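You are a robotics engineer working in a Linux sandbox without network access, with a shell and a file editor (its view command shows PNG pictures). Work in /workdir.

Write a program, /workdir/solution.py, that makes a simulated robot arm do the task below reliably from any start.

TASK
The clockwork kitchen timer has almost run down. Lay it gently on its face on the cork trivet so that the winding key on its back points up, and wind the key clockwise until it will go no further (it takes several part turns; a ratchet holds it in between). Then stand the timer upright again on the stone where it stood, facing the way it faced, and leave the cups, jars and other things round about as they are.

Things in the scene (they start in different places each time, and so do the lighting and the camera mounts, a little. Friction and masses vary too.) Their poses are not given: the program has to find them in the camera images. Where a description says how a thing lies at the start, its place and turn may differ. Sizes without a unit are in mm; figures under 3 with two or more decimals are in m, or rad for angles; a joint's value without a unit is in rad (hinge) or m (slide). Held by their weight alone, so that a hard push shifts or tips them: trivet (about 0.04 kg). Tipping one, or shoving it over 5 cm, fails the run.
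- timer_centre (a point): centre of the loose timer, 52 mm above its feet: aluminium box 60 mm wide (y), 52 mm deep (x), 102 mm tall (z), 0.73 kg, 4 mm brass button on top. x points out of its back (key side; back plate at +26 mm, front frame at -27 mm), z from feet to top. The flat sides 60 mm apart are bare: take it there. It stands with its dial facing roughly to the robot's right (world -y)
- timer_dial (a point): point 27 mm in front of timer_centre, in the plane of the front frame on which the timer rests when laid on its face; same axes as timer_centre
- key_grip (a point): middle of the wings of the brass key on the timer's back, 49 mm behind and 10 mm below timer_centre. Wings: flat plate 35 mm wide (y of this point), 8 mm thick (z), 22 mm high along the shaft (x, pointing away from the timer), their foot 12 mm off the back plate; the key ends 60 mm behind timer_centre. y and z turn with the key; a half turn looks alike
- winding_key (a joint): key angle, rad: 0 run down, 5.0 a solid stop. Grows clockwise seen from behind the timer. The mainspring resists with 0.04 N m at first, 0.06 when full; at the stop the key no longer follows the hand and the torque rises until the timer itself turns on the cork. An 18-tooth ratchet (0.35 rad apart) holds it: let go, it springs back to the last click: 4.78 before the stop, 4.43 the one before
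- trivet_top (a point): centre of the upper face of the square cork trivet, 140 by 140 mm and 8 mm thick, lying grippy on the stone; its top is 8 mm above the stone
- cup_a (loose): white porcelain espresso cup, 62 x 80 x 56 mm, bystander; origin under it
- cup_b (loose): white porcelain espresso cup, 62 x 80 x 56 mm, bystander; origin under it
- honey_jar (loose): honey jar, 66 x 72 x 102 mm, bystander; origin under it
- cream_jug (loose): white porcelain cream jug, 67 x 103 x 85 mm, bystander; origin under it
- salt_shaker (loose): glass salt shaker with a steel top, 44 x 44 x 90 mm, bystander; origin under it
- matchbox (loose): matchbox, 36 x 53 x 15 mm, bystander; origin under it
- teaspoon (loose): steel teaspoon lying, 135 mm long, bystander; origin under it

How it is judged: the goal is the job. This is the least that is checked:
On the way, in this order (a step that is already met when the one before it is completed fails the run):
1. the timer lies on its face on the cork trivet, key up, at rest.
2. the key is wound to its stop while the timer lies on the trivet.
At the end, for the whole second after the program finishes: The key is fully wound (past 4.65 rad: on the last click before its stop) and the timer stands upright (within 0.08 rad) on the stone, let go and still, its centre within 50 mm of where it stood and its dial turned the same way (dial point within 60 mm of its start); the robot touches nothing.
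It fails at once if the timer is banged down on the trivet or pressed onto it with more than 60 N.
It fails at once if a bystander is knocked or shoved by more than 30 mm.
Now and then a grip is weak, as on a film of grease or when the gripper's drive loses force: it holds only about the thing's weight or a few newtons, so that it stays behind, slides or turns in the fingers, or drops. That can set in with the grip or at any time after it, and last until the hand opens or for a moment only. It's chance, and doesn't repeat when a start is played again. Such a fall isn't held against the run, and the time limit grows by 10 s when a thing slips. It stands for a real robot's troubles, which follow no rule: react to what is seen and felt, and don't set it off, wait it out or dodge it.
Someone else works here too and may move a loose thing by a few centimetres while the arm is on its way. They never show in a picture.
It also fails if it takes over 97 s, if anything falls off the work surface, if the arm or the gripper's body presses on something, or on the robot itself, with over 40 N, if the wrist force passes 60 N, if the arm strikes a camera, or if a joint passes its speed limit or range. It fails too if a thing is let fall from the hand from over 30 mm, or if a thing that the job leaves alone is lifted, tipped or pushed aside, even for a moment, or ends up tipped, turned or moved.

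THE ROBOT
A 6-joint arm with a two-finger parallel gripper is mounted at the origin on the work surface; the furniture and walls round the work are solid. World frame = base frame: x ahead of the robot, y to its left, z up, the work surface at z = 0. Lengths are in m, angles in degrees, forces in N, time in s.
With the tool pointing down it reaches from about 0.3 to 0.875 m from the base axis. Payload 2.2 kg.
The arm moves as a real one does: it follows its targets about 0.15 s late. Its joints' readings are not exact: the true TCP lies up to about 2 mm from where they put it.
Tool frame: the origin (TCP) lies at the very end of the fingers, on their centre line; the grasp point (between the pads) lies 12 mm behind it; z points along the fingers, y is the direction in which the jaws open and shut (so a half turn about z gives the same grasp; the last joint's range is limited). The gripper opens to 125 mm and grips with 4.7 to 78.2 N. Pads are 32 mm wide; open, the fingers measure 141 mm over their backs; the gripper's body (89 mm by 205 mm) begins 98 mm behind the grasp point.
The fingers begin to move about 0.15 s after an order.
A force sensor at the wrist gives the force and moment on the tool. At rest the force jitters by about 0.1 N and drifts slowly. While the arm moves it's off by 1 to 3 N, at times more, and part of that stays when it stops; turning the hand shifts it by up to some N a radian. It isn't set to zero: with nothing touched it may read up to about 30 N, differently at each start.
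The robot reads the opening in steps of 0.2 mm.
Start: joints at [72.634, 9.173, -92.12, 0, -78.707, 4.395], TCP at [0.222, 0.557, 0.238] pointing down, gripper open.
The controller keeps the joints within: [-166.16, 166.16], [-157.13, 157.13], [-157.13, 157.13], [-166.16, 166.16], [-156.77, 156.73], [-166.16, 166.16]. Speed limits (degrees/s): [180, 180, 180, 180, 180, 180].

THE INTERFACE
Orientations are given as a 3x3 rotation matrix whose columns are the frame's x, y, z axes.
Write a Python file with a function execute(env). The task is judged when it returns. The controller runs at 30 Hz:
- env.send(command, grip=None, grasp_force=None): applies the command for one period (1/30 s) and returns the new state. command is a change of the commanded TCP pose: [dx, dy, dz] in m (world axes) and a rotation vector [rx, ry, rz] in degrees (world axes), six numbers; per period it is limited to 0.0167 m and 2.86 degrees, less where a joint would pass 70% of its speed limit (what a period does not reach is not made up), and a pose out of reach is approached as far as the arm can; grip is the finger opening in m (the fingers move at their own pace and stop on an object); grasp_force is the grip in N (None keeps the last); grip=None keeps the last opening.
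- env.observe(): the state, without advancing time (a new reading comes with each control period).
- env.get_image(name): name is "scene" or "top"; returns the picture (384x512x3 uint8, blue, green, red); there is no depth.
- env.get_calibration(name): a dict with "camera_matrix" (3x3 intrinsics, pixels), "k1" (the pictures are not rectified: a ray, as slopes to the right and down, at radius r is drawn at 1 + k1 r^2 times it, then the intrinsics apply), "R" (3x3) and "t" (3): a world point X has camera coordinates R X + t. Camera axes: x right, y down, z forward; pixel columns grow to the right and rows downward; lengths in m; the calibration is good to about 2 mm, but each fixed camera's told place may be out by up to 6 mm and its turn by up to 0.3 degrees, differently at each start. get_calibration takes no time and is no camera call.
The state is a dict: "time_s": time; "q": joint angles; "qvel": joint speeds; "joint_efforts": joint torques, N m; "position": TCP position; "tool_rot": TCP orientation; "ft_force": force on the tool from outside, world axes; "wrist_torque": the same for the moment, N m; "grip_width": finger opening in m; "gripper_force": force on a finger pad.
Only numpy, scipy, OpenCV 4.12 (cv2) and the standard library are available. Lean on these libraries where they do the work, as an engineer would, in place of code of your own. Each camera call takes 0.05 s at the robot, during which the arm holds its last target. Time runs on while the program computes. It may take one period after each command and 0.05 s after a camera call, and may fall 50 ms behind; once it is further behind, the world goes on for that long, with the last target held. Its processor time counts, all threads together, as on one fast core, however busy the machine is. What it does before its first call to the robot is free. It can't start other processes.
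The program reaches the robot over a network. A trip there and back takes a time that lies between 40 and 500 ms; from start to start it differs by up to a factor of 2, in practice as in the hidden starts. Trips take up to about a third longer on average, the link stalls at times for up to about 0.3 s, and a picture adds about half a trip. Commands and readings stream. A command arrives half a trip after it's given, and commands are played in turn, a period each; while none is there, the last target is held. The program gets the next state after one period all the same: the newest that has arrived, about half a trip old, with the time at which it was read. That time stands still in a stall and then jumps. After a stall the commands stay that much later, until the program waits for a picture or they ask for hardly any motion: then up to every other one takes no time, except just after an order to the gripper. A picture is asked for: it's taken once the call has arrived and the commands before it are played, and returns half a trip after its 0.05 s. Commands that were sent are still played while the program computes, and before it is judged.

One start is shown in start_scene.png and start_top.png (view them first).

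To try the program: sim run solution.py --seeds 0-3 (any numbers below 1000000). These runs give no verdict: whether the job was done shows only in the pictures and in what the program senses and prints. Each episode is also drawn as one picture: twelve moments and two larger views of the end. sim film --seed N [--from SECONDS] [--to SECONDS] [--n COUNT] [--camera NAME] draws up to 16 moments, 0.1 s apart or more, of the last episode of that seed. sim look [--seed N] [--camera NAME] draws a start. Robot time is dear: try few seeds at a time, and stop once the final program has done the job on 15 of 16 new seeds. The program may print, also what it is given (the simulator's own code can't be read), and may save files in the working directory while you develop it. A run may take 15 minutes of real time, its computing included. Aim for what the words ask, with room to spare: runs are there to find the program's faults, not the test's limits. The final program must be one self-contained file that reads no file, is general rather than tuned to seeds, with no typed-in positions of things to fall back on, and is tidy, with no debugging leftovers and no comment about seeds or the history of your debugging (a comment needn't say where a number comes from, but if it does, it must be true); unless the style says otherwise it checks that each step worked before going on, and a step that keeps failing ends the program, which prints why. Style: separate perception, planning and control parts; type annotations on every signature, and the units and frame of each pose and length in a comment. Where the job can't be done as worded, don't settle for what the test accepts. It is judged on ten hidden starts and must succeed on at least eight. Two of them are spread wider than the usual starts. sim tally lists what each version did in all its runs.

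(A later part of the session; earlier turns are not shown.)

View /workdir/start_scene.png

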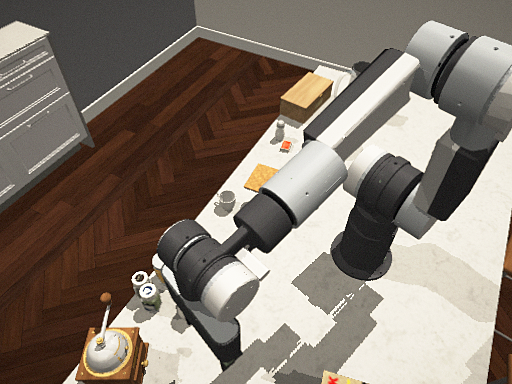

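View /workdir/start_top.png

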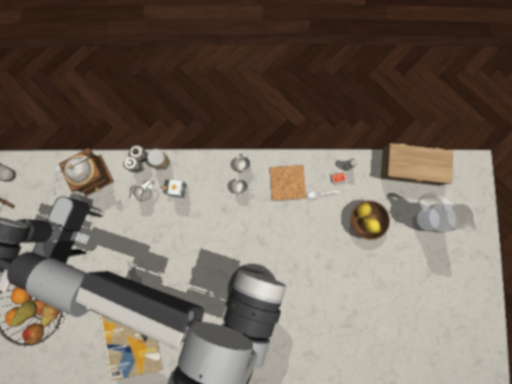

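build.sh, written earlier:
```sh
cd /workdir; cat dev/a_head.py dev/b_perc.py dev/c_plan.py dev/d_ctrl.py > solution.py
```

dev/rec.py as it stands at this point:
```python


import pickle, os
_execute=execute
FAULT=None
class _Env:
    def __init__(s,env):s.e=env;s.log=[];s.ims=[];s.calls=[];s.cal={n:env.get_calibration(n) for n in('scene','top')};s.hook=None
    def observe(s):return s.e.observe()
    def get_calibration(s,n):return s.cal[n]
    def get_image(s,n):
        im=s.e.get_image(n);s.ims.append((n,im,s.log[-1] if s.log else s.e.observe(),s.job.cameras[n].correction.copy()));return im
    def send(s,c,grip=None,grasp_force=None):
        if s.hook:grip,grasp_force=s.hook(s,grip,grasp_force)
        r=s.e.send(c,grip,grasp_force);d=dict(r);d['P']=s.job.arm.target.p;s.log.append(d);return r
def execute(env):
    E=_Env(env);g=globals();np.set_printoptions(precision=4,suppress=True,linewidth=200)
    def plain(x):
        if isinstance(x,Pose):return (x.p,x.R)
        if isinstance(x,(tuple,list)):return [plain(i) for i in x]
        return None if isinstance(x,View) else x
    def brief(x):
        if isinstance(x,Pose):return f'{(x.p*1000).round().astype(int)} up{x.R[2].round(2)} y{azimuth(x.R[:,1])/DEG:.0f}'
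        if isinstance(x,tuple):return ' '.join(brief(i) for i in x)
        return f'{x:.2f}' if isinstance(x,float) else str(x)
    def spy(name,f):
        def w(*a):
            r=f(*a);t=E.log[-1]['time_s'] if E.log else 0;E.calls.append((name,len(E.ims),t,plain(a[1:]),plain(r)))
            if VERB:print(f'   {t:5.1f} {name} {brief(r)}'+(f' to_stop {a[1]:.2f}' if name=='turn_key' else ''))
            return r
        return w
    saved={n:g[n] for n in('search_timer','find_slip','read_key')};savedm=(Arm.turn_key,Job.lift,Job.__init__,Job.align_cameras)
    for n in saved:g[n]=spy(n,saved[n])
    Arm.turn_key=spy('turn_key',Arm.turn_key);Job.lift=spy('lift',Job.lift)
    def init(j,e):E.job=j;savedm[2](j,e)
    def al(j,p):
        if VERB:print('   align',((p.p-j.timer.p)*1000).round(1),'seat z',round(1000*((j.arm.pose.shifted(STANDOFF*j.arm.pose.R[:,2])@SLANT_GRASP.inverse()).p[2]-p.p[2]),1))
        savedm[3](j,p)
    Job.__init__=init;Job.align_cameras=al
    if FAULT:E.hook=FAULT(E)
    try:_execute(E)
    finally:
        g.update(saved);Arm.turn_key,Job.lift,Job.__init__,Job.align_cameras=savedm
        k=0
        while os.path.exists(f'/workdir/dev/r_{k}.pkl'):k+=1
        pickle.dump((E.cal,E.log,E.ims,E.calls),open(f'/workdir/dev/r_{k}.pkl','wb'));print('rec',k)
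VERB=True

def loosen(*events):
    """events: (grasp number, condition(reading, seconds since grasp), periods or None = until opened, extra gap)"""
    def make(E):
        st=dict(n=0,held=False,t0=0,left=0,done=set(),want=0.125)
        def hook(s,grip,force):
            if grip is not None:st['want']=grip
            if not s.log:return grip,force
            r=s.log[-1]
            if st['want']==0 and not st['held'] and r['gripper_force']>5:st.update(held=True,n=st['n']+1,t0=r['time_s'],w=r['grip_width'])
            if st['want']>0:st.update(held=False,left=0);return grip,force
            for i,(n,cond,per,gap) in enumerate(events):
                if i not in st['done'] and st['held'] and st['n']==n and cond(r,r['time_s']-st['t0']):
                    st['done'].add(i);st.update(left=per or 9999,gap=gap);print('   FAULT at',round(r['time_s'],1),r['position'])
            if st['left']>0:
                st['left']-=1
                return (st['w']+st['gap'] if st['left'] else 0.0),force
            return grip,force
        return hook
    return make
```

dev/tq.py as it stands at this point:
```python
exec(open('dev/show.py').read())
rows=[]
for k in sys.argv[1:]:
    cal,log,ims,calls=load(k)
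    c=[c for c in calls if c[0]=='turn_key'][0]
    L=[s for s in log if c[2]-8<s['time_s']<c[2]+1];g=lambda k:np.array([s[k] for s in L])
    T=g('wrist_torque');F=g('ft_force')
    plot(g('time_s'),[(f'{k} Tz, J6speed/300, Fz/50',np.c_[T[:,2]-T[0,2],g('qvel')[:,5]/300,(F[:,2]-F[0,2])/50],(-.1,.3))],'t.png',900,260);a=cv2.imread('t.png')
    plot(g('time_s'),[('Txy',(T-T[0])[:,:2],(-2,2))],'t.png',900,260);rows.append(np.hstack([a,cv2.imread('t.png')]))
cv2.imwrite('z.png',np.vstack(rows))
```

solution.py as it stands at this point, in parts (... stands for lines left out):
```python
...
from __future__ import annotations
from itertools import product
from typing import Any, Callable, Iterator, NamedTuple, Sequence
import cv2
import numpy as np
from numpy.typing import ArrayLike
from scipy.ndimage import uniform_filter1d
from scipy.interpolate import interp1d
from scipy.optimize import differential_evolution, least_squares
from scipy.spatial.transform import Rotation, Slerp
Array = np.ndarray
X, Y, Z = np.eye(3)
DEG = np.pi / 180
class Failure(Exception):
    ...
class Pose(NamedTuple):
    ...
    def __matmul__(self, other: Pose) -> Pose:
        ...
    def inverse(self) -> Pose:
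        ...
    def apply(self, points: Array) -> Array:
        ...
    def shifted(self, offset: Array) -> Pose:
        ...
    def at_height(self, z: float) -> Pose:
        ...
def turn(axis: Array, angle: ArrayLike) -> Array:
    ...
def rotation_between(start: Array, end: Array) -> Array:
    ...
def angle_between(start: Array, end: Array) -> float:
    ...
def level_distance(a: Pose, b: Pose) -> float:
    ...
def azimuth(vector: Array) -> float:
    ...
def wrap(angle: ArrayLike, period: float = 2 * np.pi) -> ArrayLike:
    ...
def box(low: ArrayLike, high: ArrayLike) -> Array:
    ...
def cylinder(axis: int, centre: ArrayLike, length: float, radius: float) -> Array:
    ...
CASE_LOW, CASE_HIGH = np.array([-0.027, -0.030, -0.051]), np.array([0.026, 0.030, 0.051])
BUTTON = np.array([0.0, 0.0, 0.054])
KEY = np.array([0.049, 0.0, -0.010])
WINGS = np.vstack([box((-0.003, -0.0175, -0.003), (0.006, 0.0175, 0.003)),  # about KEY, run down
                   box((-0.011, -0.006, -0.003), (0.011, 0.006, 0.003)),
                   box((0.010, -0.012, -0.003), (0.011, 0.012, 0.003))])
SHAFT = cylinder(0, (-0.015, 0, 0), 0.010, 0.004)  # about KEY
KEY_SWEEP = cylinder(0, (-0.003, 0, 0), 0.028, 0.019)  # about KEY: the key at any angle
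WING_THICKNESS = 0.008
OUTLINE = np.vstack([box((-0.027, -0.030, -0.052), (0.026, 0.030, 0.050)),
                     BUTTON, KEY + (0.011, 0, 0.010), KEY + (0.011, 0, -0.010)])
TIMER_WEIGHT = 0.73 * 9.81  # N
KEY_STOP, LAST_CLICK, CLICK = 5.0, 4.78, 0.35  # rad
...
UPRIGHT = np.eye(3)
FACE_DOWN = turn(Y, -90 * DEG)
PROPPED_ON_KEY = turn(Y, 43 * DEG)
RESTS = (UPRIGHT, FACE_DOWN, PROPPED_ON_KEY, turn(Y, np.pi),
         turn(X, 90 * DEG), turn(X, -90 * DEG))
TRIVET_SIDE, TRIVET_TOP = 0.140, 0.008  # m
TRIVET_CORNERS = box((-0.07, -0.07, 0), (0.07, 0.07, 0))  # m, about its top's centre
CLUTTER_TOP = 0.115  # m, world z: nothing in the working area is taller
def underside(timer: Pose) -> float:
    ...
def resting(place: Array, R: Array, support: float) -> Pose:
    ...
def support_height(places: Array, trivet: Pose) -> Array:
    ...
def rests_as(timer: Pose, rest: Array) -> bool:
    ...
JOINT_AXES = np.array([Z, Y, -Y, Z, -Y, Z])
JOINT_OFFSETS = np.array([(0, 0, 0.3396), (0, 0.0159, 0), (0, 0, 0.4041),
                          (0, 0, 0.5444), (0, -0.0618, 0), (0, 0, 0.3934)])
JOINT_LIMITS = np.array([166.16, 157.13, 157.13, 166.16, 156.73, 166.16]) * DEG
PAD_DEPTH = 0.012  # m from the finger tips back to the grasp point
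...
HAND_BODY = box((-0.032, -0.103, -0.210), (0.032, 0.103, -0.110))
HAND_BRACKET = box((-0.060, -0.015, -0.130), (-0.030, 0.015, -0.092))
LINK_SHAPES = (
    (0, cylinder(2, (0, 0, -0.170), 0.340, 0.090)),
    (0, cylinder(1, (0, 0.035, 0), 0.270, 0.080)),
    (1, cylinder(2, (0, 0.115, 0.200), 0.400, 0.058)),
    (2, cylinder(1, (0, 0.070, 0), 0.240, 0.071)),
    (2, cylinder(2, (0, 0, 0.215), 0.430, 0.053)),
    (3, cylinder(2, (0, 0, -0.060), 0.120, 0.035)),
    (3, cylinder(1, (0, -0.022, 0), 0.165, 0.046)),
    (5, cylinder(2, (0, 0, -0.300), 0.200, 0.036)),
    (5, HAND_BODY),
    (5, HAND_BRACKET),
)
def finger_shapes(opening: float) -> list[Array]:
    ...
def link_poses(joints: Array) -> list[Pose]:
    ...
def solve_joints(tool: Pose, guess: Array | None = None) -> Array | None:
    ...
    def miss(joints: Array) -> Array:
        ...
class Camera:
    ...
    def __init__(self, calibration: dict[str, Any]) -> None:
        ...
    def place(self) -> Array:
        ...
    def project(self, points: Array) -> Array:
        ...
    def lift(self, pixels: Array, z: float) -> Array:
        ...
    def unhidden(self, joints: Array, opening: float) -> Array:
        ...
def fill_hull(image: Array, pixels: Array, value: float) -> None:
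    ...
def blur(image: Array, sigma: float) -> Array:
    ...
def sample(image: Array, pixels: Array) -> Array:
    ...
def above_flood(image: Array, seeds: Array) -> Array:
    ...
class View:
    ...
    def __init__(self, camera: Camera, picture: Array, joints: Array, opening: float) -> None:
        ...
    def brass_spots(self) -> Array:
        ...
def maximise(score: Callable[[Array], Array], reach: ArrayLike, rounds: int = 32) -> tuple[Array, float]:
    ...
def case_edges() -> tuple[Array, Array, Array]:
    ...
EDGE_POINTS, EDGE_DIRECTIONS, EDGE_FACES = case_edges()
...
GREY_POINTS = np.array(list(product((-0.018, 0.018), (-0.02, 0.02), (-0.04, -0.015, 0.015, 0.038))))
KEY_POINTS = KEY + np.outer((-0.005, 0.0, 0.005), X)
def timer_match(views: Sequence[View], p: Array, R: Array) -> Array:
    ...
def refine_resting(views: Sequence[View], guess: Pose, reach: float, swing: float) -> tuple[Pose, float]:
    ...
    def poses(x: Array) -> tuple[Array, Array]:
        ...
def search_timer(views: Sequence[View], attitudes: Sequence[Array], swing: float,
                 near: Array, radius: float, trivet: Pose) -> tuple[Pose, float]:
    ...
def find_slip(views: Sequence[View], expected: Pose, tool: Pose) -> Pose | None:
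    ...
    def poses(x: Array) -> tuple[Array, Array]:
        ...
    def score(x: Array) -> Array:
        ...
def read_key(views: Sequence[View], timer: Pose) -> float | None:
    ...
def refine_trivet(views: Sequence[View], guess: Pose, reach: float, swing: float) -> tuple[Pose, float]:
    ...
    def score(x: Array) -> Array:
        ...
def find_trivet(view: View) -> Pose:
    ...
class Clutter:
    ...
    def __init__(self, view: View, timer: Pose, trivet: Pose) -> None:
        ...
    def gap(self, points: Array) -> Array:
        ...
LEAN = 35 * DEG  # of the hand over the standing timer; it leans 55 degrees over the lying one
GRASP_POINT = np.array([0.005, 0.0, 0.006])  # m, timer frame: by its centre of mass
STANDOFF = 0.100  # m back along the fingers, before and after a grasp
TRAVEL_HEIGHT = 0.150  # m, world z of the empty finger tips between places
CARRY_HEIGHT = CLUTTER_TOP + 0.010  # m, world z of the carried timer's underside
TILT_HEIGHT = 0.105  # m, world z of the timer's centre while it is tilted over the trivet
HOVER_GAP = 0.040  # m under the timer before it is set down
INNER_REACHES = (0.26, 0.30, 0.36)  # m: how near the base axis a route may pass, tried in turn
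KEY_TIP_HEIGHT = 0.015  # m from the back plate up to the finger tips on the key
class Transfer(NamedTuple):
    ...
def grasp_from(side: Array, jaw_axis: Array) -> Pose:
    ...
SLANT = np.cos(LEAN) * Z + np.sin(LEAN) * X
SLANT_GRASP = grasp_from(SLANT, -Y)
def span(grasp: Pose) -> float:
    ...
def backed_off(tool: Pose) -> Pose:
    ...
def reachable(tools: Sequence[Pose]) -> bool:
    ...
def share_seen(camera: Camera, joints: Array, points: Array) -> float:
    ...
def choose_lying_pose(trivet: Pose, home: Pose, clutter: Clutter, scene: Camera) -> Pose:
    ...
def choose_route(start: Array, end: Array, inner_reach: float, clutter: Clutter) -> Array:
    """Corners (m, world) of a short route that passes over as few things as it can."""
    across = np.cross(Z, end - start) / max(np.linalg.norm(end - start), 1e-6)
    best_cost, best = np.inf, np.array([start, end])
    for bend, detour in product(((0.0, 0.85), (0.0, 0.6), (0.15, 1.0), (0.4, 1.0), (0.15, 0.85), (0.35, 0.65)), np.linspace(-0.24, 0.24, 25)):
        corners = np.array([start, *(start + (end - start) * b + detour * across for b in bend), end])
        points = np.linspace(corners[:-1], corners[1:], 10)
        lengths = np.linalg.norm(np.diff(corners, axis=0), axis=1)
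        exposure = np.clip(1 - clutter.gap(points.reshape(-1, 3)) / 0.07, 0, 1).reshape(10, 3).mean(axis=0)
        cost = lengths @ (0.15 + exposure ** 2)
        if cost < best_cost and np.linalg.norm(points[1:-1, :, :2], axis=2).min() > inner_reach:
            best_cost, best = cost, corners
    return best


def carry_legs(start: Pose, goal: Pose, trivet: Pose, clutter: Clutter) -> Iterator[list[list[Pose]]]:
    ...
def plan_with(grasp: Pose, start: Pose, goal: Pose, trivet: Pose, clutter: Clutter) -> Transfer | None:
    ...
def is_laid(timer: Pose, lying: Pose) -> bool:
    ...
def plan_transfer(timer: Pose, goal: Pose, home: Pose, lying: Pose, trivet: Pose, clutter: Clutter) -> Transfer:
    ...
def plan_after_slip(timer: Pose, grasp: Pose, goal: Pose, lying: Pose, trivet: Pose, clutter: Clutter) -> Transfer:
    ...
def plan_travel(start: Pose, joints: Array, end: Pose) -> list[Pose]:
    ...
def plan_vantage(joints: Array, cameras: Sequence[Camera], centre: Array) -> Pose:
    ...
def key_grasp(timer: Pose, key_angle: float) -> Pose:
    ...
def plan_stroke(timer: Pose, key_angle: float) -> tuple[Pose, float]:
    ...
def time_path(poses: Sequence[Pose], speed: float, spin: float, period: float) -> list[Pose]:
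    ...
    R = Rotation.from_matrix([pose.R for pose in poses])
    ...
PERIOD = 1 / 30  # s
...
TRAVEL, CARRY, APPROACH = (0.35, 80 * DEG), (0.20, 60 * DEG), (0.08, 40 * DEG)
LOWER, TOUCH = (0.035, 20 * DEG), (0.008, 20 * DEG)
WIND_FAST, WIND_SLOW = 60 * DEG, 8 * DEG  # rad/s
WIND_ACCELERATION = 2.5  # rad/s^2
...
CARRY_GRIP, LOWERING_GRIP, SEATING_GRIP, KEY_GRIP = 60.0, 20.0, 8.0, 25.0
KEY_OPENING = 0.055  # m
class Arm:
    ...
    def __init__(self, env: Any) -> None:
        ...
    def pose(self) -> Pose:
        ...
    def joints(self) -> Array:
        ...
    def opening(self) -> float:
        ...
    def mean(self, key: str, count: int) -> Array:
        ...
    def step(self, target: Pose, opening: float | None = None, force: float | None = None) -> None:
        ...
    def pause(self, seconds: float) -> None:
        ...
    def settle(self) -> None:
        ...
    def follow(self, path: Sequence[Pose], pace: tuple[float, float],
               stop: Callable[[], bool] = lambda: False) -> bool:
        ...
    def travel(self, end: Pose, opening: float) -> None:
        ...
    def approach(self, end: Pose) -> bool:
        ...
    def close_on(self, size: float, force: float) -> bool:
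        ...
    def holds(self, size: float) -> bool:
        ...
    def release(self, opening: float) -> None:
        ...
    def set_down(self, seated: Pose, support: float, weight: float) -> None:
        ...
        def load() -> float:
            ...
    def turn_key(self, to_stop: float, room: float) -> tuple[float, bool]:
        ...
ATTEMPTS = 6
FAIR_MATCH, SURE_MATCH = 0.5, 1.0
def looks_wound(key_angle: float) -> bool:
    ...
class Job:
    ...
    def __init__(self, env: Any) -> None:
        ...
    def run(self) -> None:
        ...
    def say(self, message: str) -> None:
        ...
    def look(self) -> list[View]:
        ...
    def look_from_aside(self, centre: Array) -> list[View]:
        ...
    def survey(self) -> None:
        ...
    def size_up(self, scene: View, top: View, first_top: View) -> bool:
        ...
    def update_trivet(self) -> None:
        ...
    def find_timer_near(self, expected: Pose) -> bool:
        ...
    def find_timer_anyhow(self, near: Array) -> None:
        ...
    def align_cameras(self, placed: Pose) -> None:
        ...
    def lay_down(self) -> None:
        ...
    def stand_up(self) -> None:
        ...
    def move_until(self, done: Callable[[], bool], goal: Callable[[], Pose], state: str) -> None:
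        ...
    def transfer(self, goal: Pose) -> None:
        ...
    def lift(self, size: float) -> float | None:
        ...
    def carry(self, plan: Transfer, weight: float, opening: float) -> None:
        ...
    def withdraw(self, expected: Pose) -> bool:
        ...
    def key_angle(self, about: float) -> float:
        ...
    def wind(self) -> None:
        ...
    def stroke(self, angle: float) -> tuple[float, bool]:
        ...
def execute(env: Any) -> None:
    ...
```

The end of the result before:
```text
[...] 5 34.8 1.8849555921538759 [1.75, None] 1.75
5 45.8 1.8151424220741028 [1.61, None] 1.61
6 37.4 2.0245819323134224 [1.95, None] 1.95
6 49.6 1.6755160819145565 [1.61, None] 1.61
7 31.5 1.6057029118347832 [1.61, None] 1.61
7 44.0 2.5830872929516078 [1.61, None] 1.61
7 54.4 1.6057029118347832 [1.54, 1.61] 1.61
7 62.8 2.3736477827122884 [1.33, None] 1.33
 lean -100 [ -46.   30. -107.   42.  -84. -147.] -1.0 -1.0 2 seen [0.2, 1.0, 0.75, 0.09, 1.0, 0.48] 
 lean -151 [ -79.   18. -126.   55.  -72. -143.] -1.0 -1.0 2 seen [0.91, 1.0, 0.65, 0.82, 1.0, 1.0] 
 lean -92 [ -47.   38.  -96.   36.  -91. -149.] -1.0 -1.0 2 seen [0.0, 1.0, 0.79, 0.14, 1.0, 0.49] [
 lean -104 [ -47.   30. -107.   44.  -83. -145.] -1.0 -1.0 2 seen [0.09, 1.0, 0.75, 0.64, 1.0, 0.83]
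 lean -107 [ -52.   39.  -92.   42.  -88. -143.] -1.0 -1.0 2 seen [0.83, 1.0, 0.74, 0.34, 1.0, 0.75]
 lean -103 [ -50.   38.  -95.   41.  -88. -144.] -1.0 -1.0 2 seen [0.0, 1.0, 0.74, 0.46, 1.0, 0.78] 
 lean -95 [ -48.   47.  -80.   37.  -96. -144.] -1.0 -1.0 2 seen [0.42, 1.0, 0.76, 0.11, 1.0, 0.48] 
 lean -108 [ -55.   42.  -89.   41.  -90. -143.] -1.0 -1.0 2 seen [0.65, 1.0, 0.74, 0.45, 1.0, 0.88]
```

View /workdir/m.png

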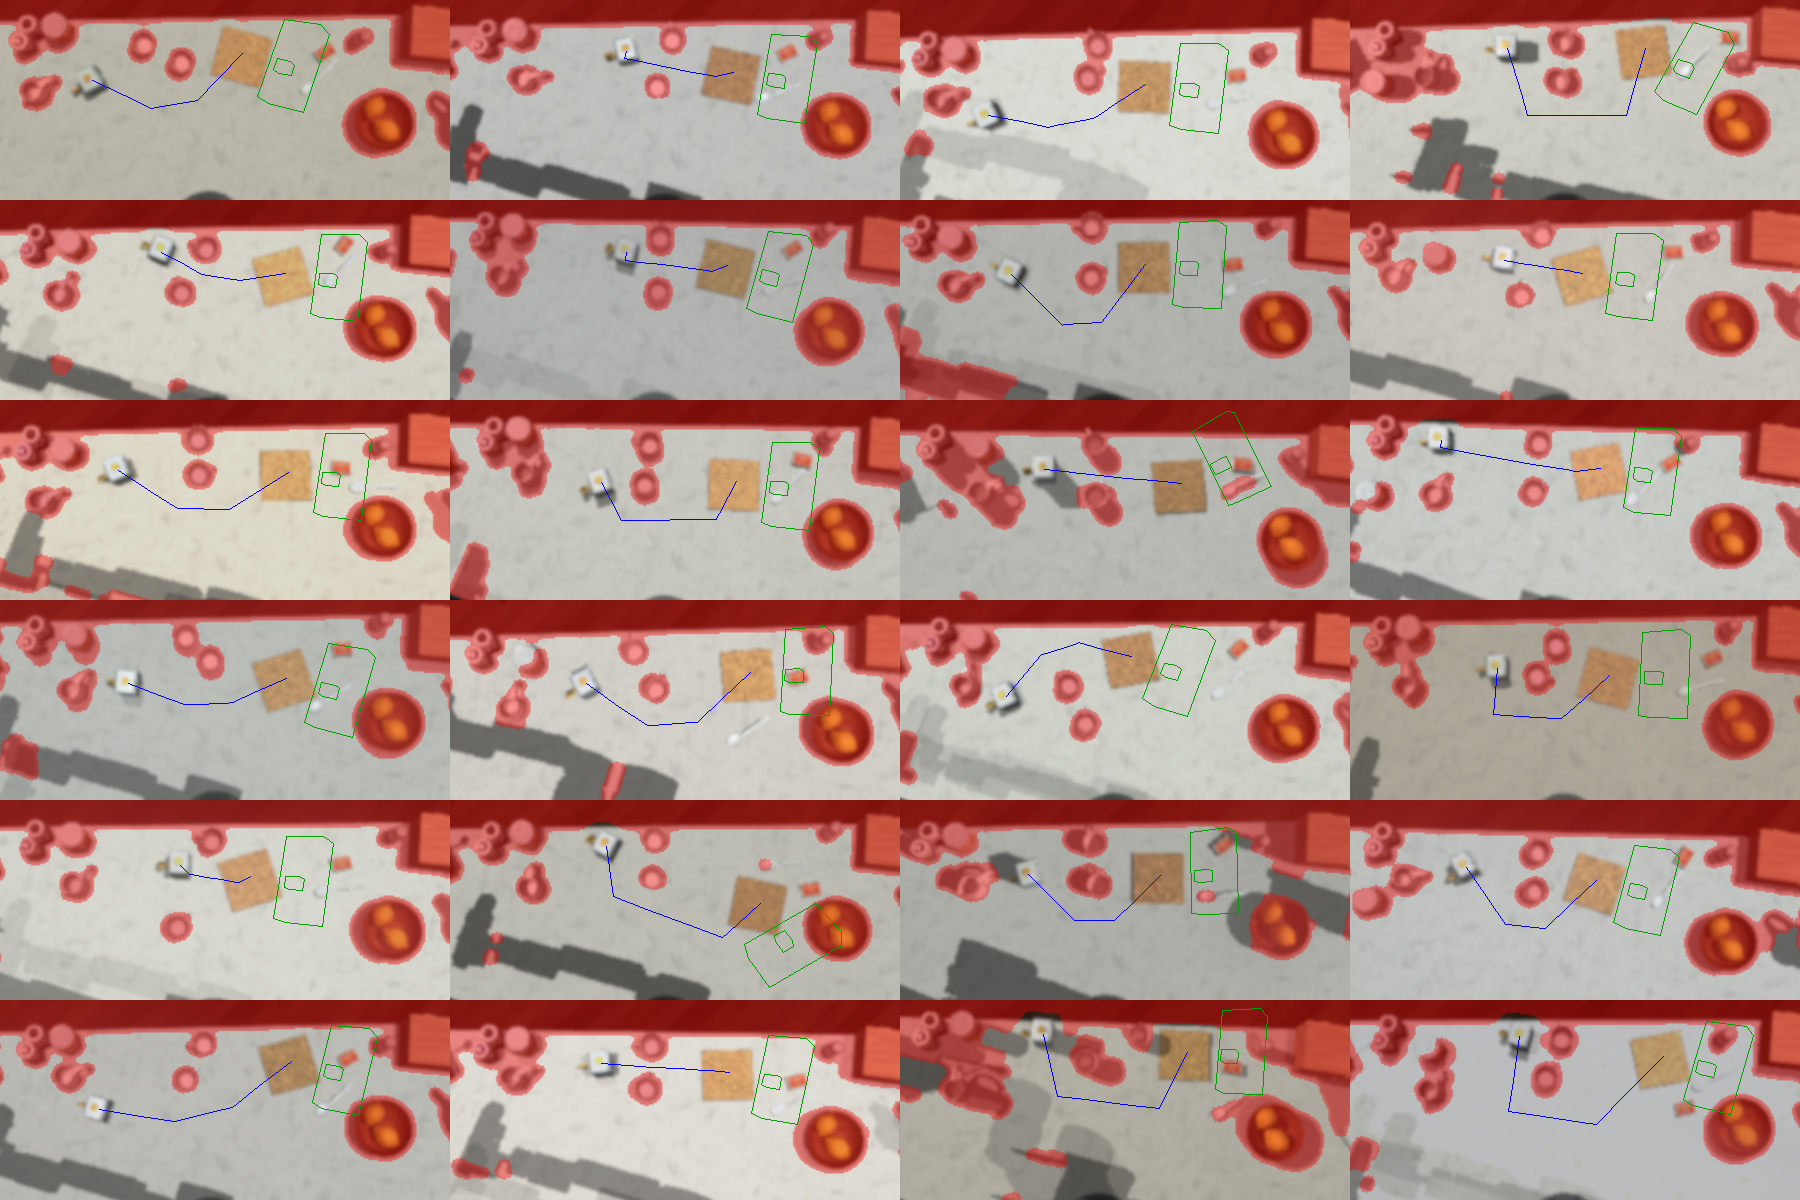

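```bash
cd /workdir; python3 - <<'E'
exec(open('dev/ed.py').read())
edit(C,"(0.15 + exposure ** 2)","(0.15 + exposure)")
edit('dev/rec.py',"    try:_execute(E)\n",'''    try:
        _execute(E);E.hook=None;j=E.job;print('   END',round(E.log[-1]['time_s'],1))
        first=E.ims[0][2];j.arm.travel(Pose(first['position'],first['tool_rot']),.125);j.arm.pause(.3);j.look()
''')
E
sh dev/build.sh
cat > dev/diff.py <<'E'
exec(open('dev/show.py').read())
out=[]
for k in sys.argv[1:]:
    cal,log,ims,calls=load(k);a,b=ims[1][1],ims[-1][1]
    d=np.abs(blur(a.astype(np.float32),.7)-blur(b.astype(np.float32),.7)).max(2)
    o=b.copy();o[d>14]=(0,0,255)
    t=cv2.resize(np.hstack([a[135:250,115:405],o[135:250,115:405]]),None,fx=1.6,fy=1.6);cv2.putText(t,k,(2,14),0,.5,(255,255,255));out.append(t)
grid(out,2,'m.png')
E
mk(){ (cat dev/run.py; echo "FAULT=loosen($2)") > dev/f_$1.py; }
mk c "(1,lambda r,t:r['tool_rot'][1][2]>0.1,3,.001),(2,lambda r,t:t>2,None,.02)"
mk d "(3,lambda r,t:r['tool_rot'][1][2]<0.4,3,.001),(3,lambda r,t:r['position'][1]>0.03,14,.002)"
mk e "(3,lambda r,t:r['tool_rot'][1][2]<0.35,14,.002)"
sim run dev/f_c.py --seeds 8; sim run dev/f_d.py --seeds 9; sim run dev/f_e.py --seeds 10; python3 dev/diff.py 8 9 10
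```

View /workdir/m.png

```text
seed 8: ran (73.05 s, 1.97 s of it while the program computed)
  peaks (forces smoothed over 0.04 s; joint_speed as a share of its limit): {'wrist_N': 13.04, 'joint_speed': 0.49}; upsets: ['trivet was moved 16 mm at 11.1 s']
  printed:
         0.3 search_timer [444 230  52] up[0. 0. 1.] y-158 1.20
         3.4 search_timer [444 230  52] up[0. 0. 1.] y-158 1.28
         7.8 lift 6.69
       FAULT at 12.7 [ 0.4244 -0.2197  0.0991]
        14.3 find_slip [ 429 -220   51] up[ 1.   -0.    0.04] y168
     14.3 s  the timer has shifted in the hand
        15.8 find_slip None
     15.8 s  the trivet has moved
        23.2 search_timer [ 440 -205   35] up[1. 0. 0.] y168 2.70
     23.2 s  the timer is laid on the trivet
        23.2 read_key 2.02
        25.7 search_timer [ 439 -204   35] up[1. 0. 0.] y168 0.97
       FAULT at 30.8 [ 0.4414 -0.1936  0.0755]
        31.5 turn_key 2.14 False to_stop 2.85
        33.6 search_timer [ 440 -204   35] up[1. 0. 0.] y169 1.21
        33.6 read_key 0.70
        35.4 search_timer [ 440 -205   35] up[1. 0. 0.] y168 3.33
        35.4 read_key 0.63
     35.4 s  the key reads 3.77 rad
        39.8 search_timer [ 440 -204   35] up[1. 0. 0.] y169 1.17
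        46.3 turn_key 1.23 True to_stop 1.11
        48.6 search_timer [ 441 -204   35] up[1. 0. 0.] y164 1.11
        48.6 read_key 1.61
     48.6 s  the key reads 4.75 rad, and its stop was felt
        51.0 search_timer [ 442 -205   35] up[1. 0. 0.] y165 2.75
        55.1 lift 6.54
        58.4 find_slip None
        63.2 find_slip None
        69.0 search_timer [447 225  52] up[0. 0. 1.] y-157 1.25
       align [-2.9  3.7  0. ] seat z -0.7
     69.0 s  the timer is standing in its place
       END 69.0
    rec 8
seed 8 drawn, picture: /workdir/pics/film_36_8.png
1 run
seed 9: ran (76.24 s, 1.35 s of it while the program computed)
  peaks (forces smoothed over 0.04 s; joint_speed as a share of its limit): {'wrist_N': 18.28, 'joint_speed': 0.53}; upsets: ['trivet was moved 22 mm at 10.7 s']
  printed:
         0.3 search_timer [396 174  52] up[0. 0. 1.] y-160 1.53
         3.3 search_timer [395 174  52] up[0. 0. 1.] y-161 1.56
         7.5 lift 7.00
        13.9 find_slip None
     13.9 s  the trivet has moved
        20.7 search_timer [ 385 -196   35] up[1. 0. 0.] y172 1.90
       align [-2.2 -0.8  0. ] seat z -2.0
     20.7 s  the timer is laid on the trivet
        20.7 read_key 1.95
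        23.2 search_timer [ 383 -196   35] up[1. 0. 0.] y172 1.46
        31.4 turn_key 3.05 True to_stop 2.92
        33.4 search_timer [ 382 -191   35] up[1. 0. 0.] y169 1.46
        33.4 read_key 1.54
     33.4 s  the key reads 4.68 rad, and its stop was felt
        37.7 search_timer [ 382 -192   35] up[1. 0. 0.] y169 1.95
        41.8 lift 7.04
       FAULT at 43.1 [ 0.3785 -0.1849  0.1046]
        45.4 find_slip [ 377 -181   74] up[0.43 0.01 0.9 ] y168
     45.4 s  the timer has shifted in the hand
        48.7 find_slip None
        52.6 search_timer [ 377 -209   35] up[1. 0. 0.] y171 3.11
        54.4 search_timer [ 377 -211   35] up[1. 0. 0.] y171 1.76
        58.4 lift 7.18
        61.7 find_slip None
        66.2 find_slip None
        72.1 search_timer [391 176  52] up[0. 0. 1.] y-164 1.39
       align [ 1.2 -3.  -0. ] seat z -2.8
     72.1 s  the timer is standing in its place
       END 72.1
    rec 9
seed 9 drawn, picture: /workdir/pics/film_37_9.png
1 run
seed 10: ran (76.14 s, 1.54 s of it while the program computed)
  peaks (forces smoothed over 0.04 s; joint_speed as a share of its limit): {'wrist_N': 13.26, 'joint_speed': 0.54}
  printed:
         0.4 search_timer [456 128  52] up[0. 0. 1.] y166 2.27
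         3.2 search_timer [458 128  52] up[0. 0. 1.] y168 3.07
         5.5 search_timer [458 128  52] up[0. 0. 1.] y168 2.38
         9.8 lift 7.87
        14.9 find_slip None
        20.6 search_timer [416 -80  35] up[1. 0. 0.] y169 3.03
       align [ 1.1 -1.1  0. ] seat z -0.3
     20.6 s  the timer is laid on the trivet
        20.6 read_key 1.61
        23.1 search_timer [417 -81  35] up[1. 0. 0.] y169 1.36
        31.6 turn_key 3.41 True to_stop 3.27
        33.9 search_timer [416 -78  35] up[1. 0. 0.] y165 1.49
        33.9 read_key 1.61
     33.9 s  the key reads 4.75 rad, and its stop was felt
        38.1 search_timer [416 -78  35] up[1. 0. 0.] y166 3.13
        42.2 lift 8.09
       FAULT at 43.6 [ 0.4096 -0.0725  0.103 ]
        45.8 find_slip [408 -74  75] up[0.5  0.01 0.87] y165
     45.8 s  the timer has shifted in the hand
        49.1 find_slip None
        53.3 search_timer [414 -97  35] up[1. 0. 0.] y170 3.16
        55.2 search_timer [414 -97  35] up[1. 0. 0.] y172 2.97
        59.3 lift 8.28
        62.5 find_slip None
        65.8 find_slip None
        71.8 search_timer [459 128  52] up[0. 0. 1.] y167 2.43
       align [ 0.5 -1.3  0. ] seat z -2.5
     71.8 s  the timer is standing in its place
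       END 71.8
    rec 10
seed 10 drawn, picture: /workdir/pics/film_38_10.png
1 run
```

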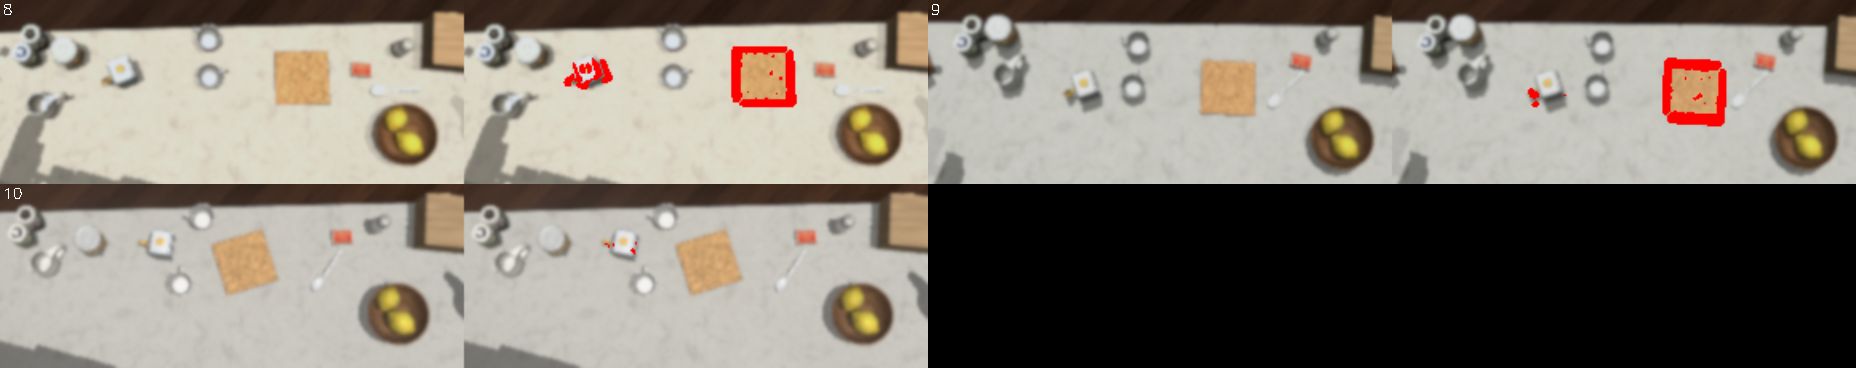

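```bash
cd /workdir; python3 - <<'E'
exec(open('dev/show.py').read())
rows=[];out=[]
for k,t0,t1 in((8,12,22),(9,42,52),(10,42,53),(10,14,20),(10,65,71)):
    cal,log,ims,calls=load(k);L=[s for s in log if t0<s['time_s']<t1];g=lambda k:np.array([s[k] for s in L]);F=g('ft_force')
    plot(g('time_s'),[(f'{k} F',F-F[-1],(-15,20))],'t.png',900,230);a=cv2.imread('t.png')
    plot(g('time_s'),[('z mm, grip force, width',np.c_[g('position')[:,2]*1000,g('gripper_force'),g('grip_width')*1000],(0,120))],'t.png',900,230);rows.append(np.hstack([a,cv2.imread('t.png')]))
for k in(8,9,10):
    cal,log,ims,calls=load(k)
    for name,n,t,a,r in calls:
        if name=='find_slip':
            v,im=views(cal,ims,n);p=Pose(*(r or a[0]));x=np.hstack([tile(im[i],v[i],p) for i in(0,1)]);cv2.putText(x,f'{k} {t:.1f} {r is not None}',(2,14),0,.5,(0,0,255));out.append(x)
cv2.imwrite('z.png',np.vstack(rows));grid(out,4,'m.png')
E
```

View /workdir/z.png

View /workdir/m.png

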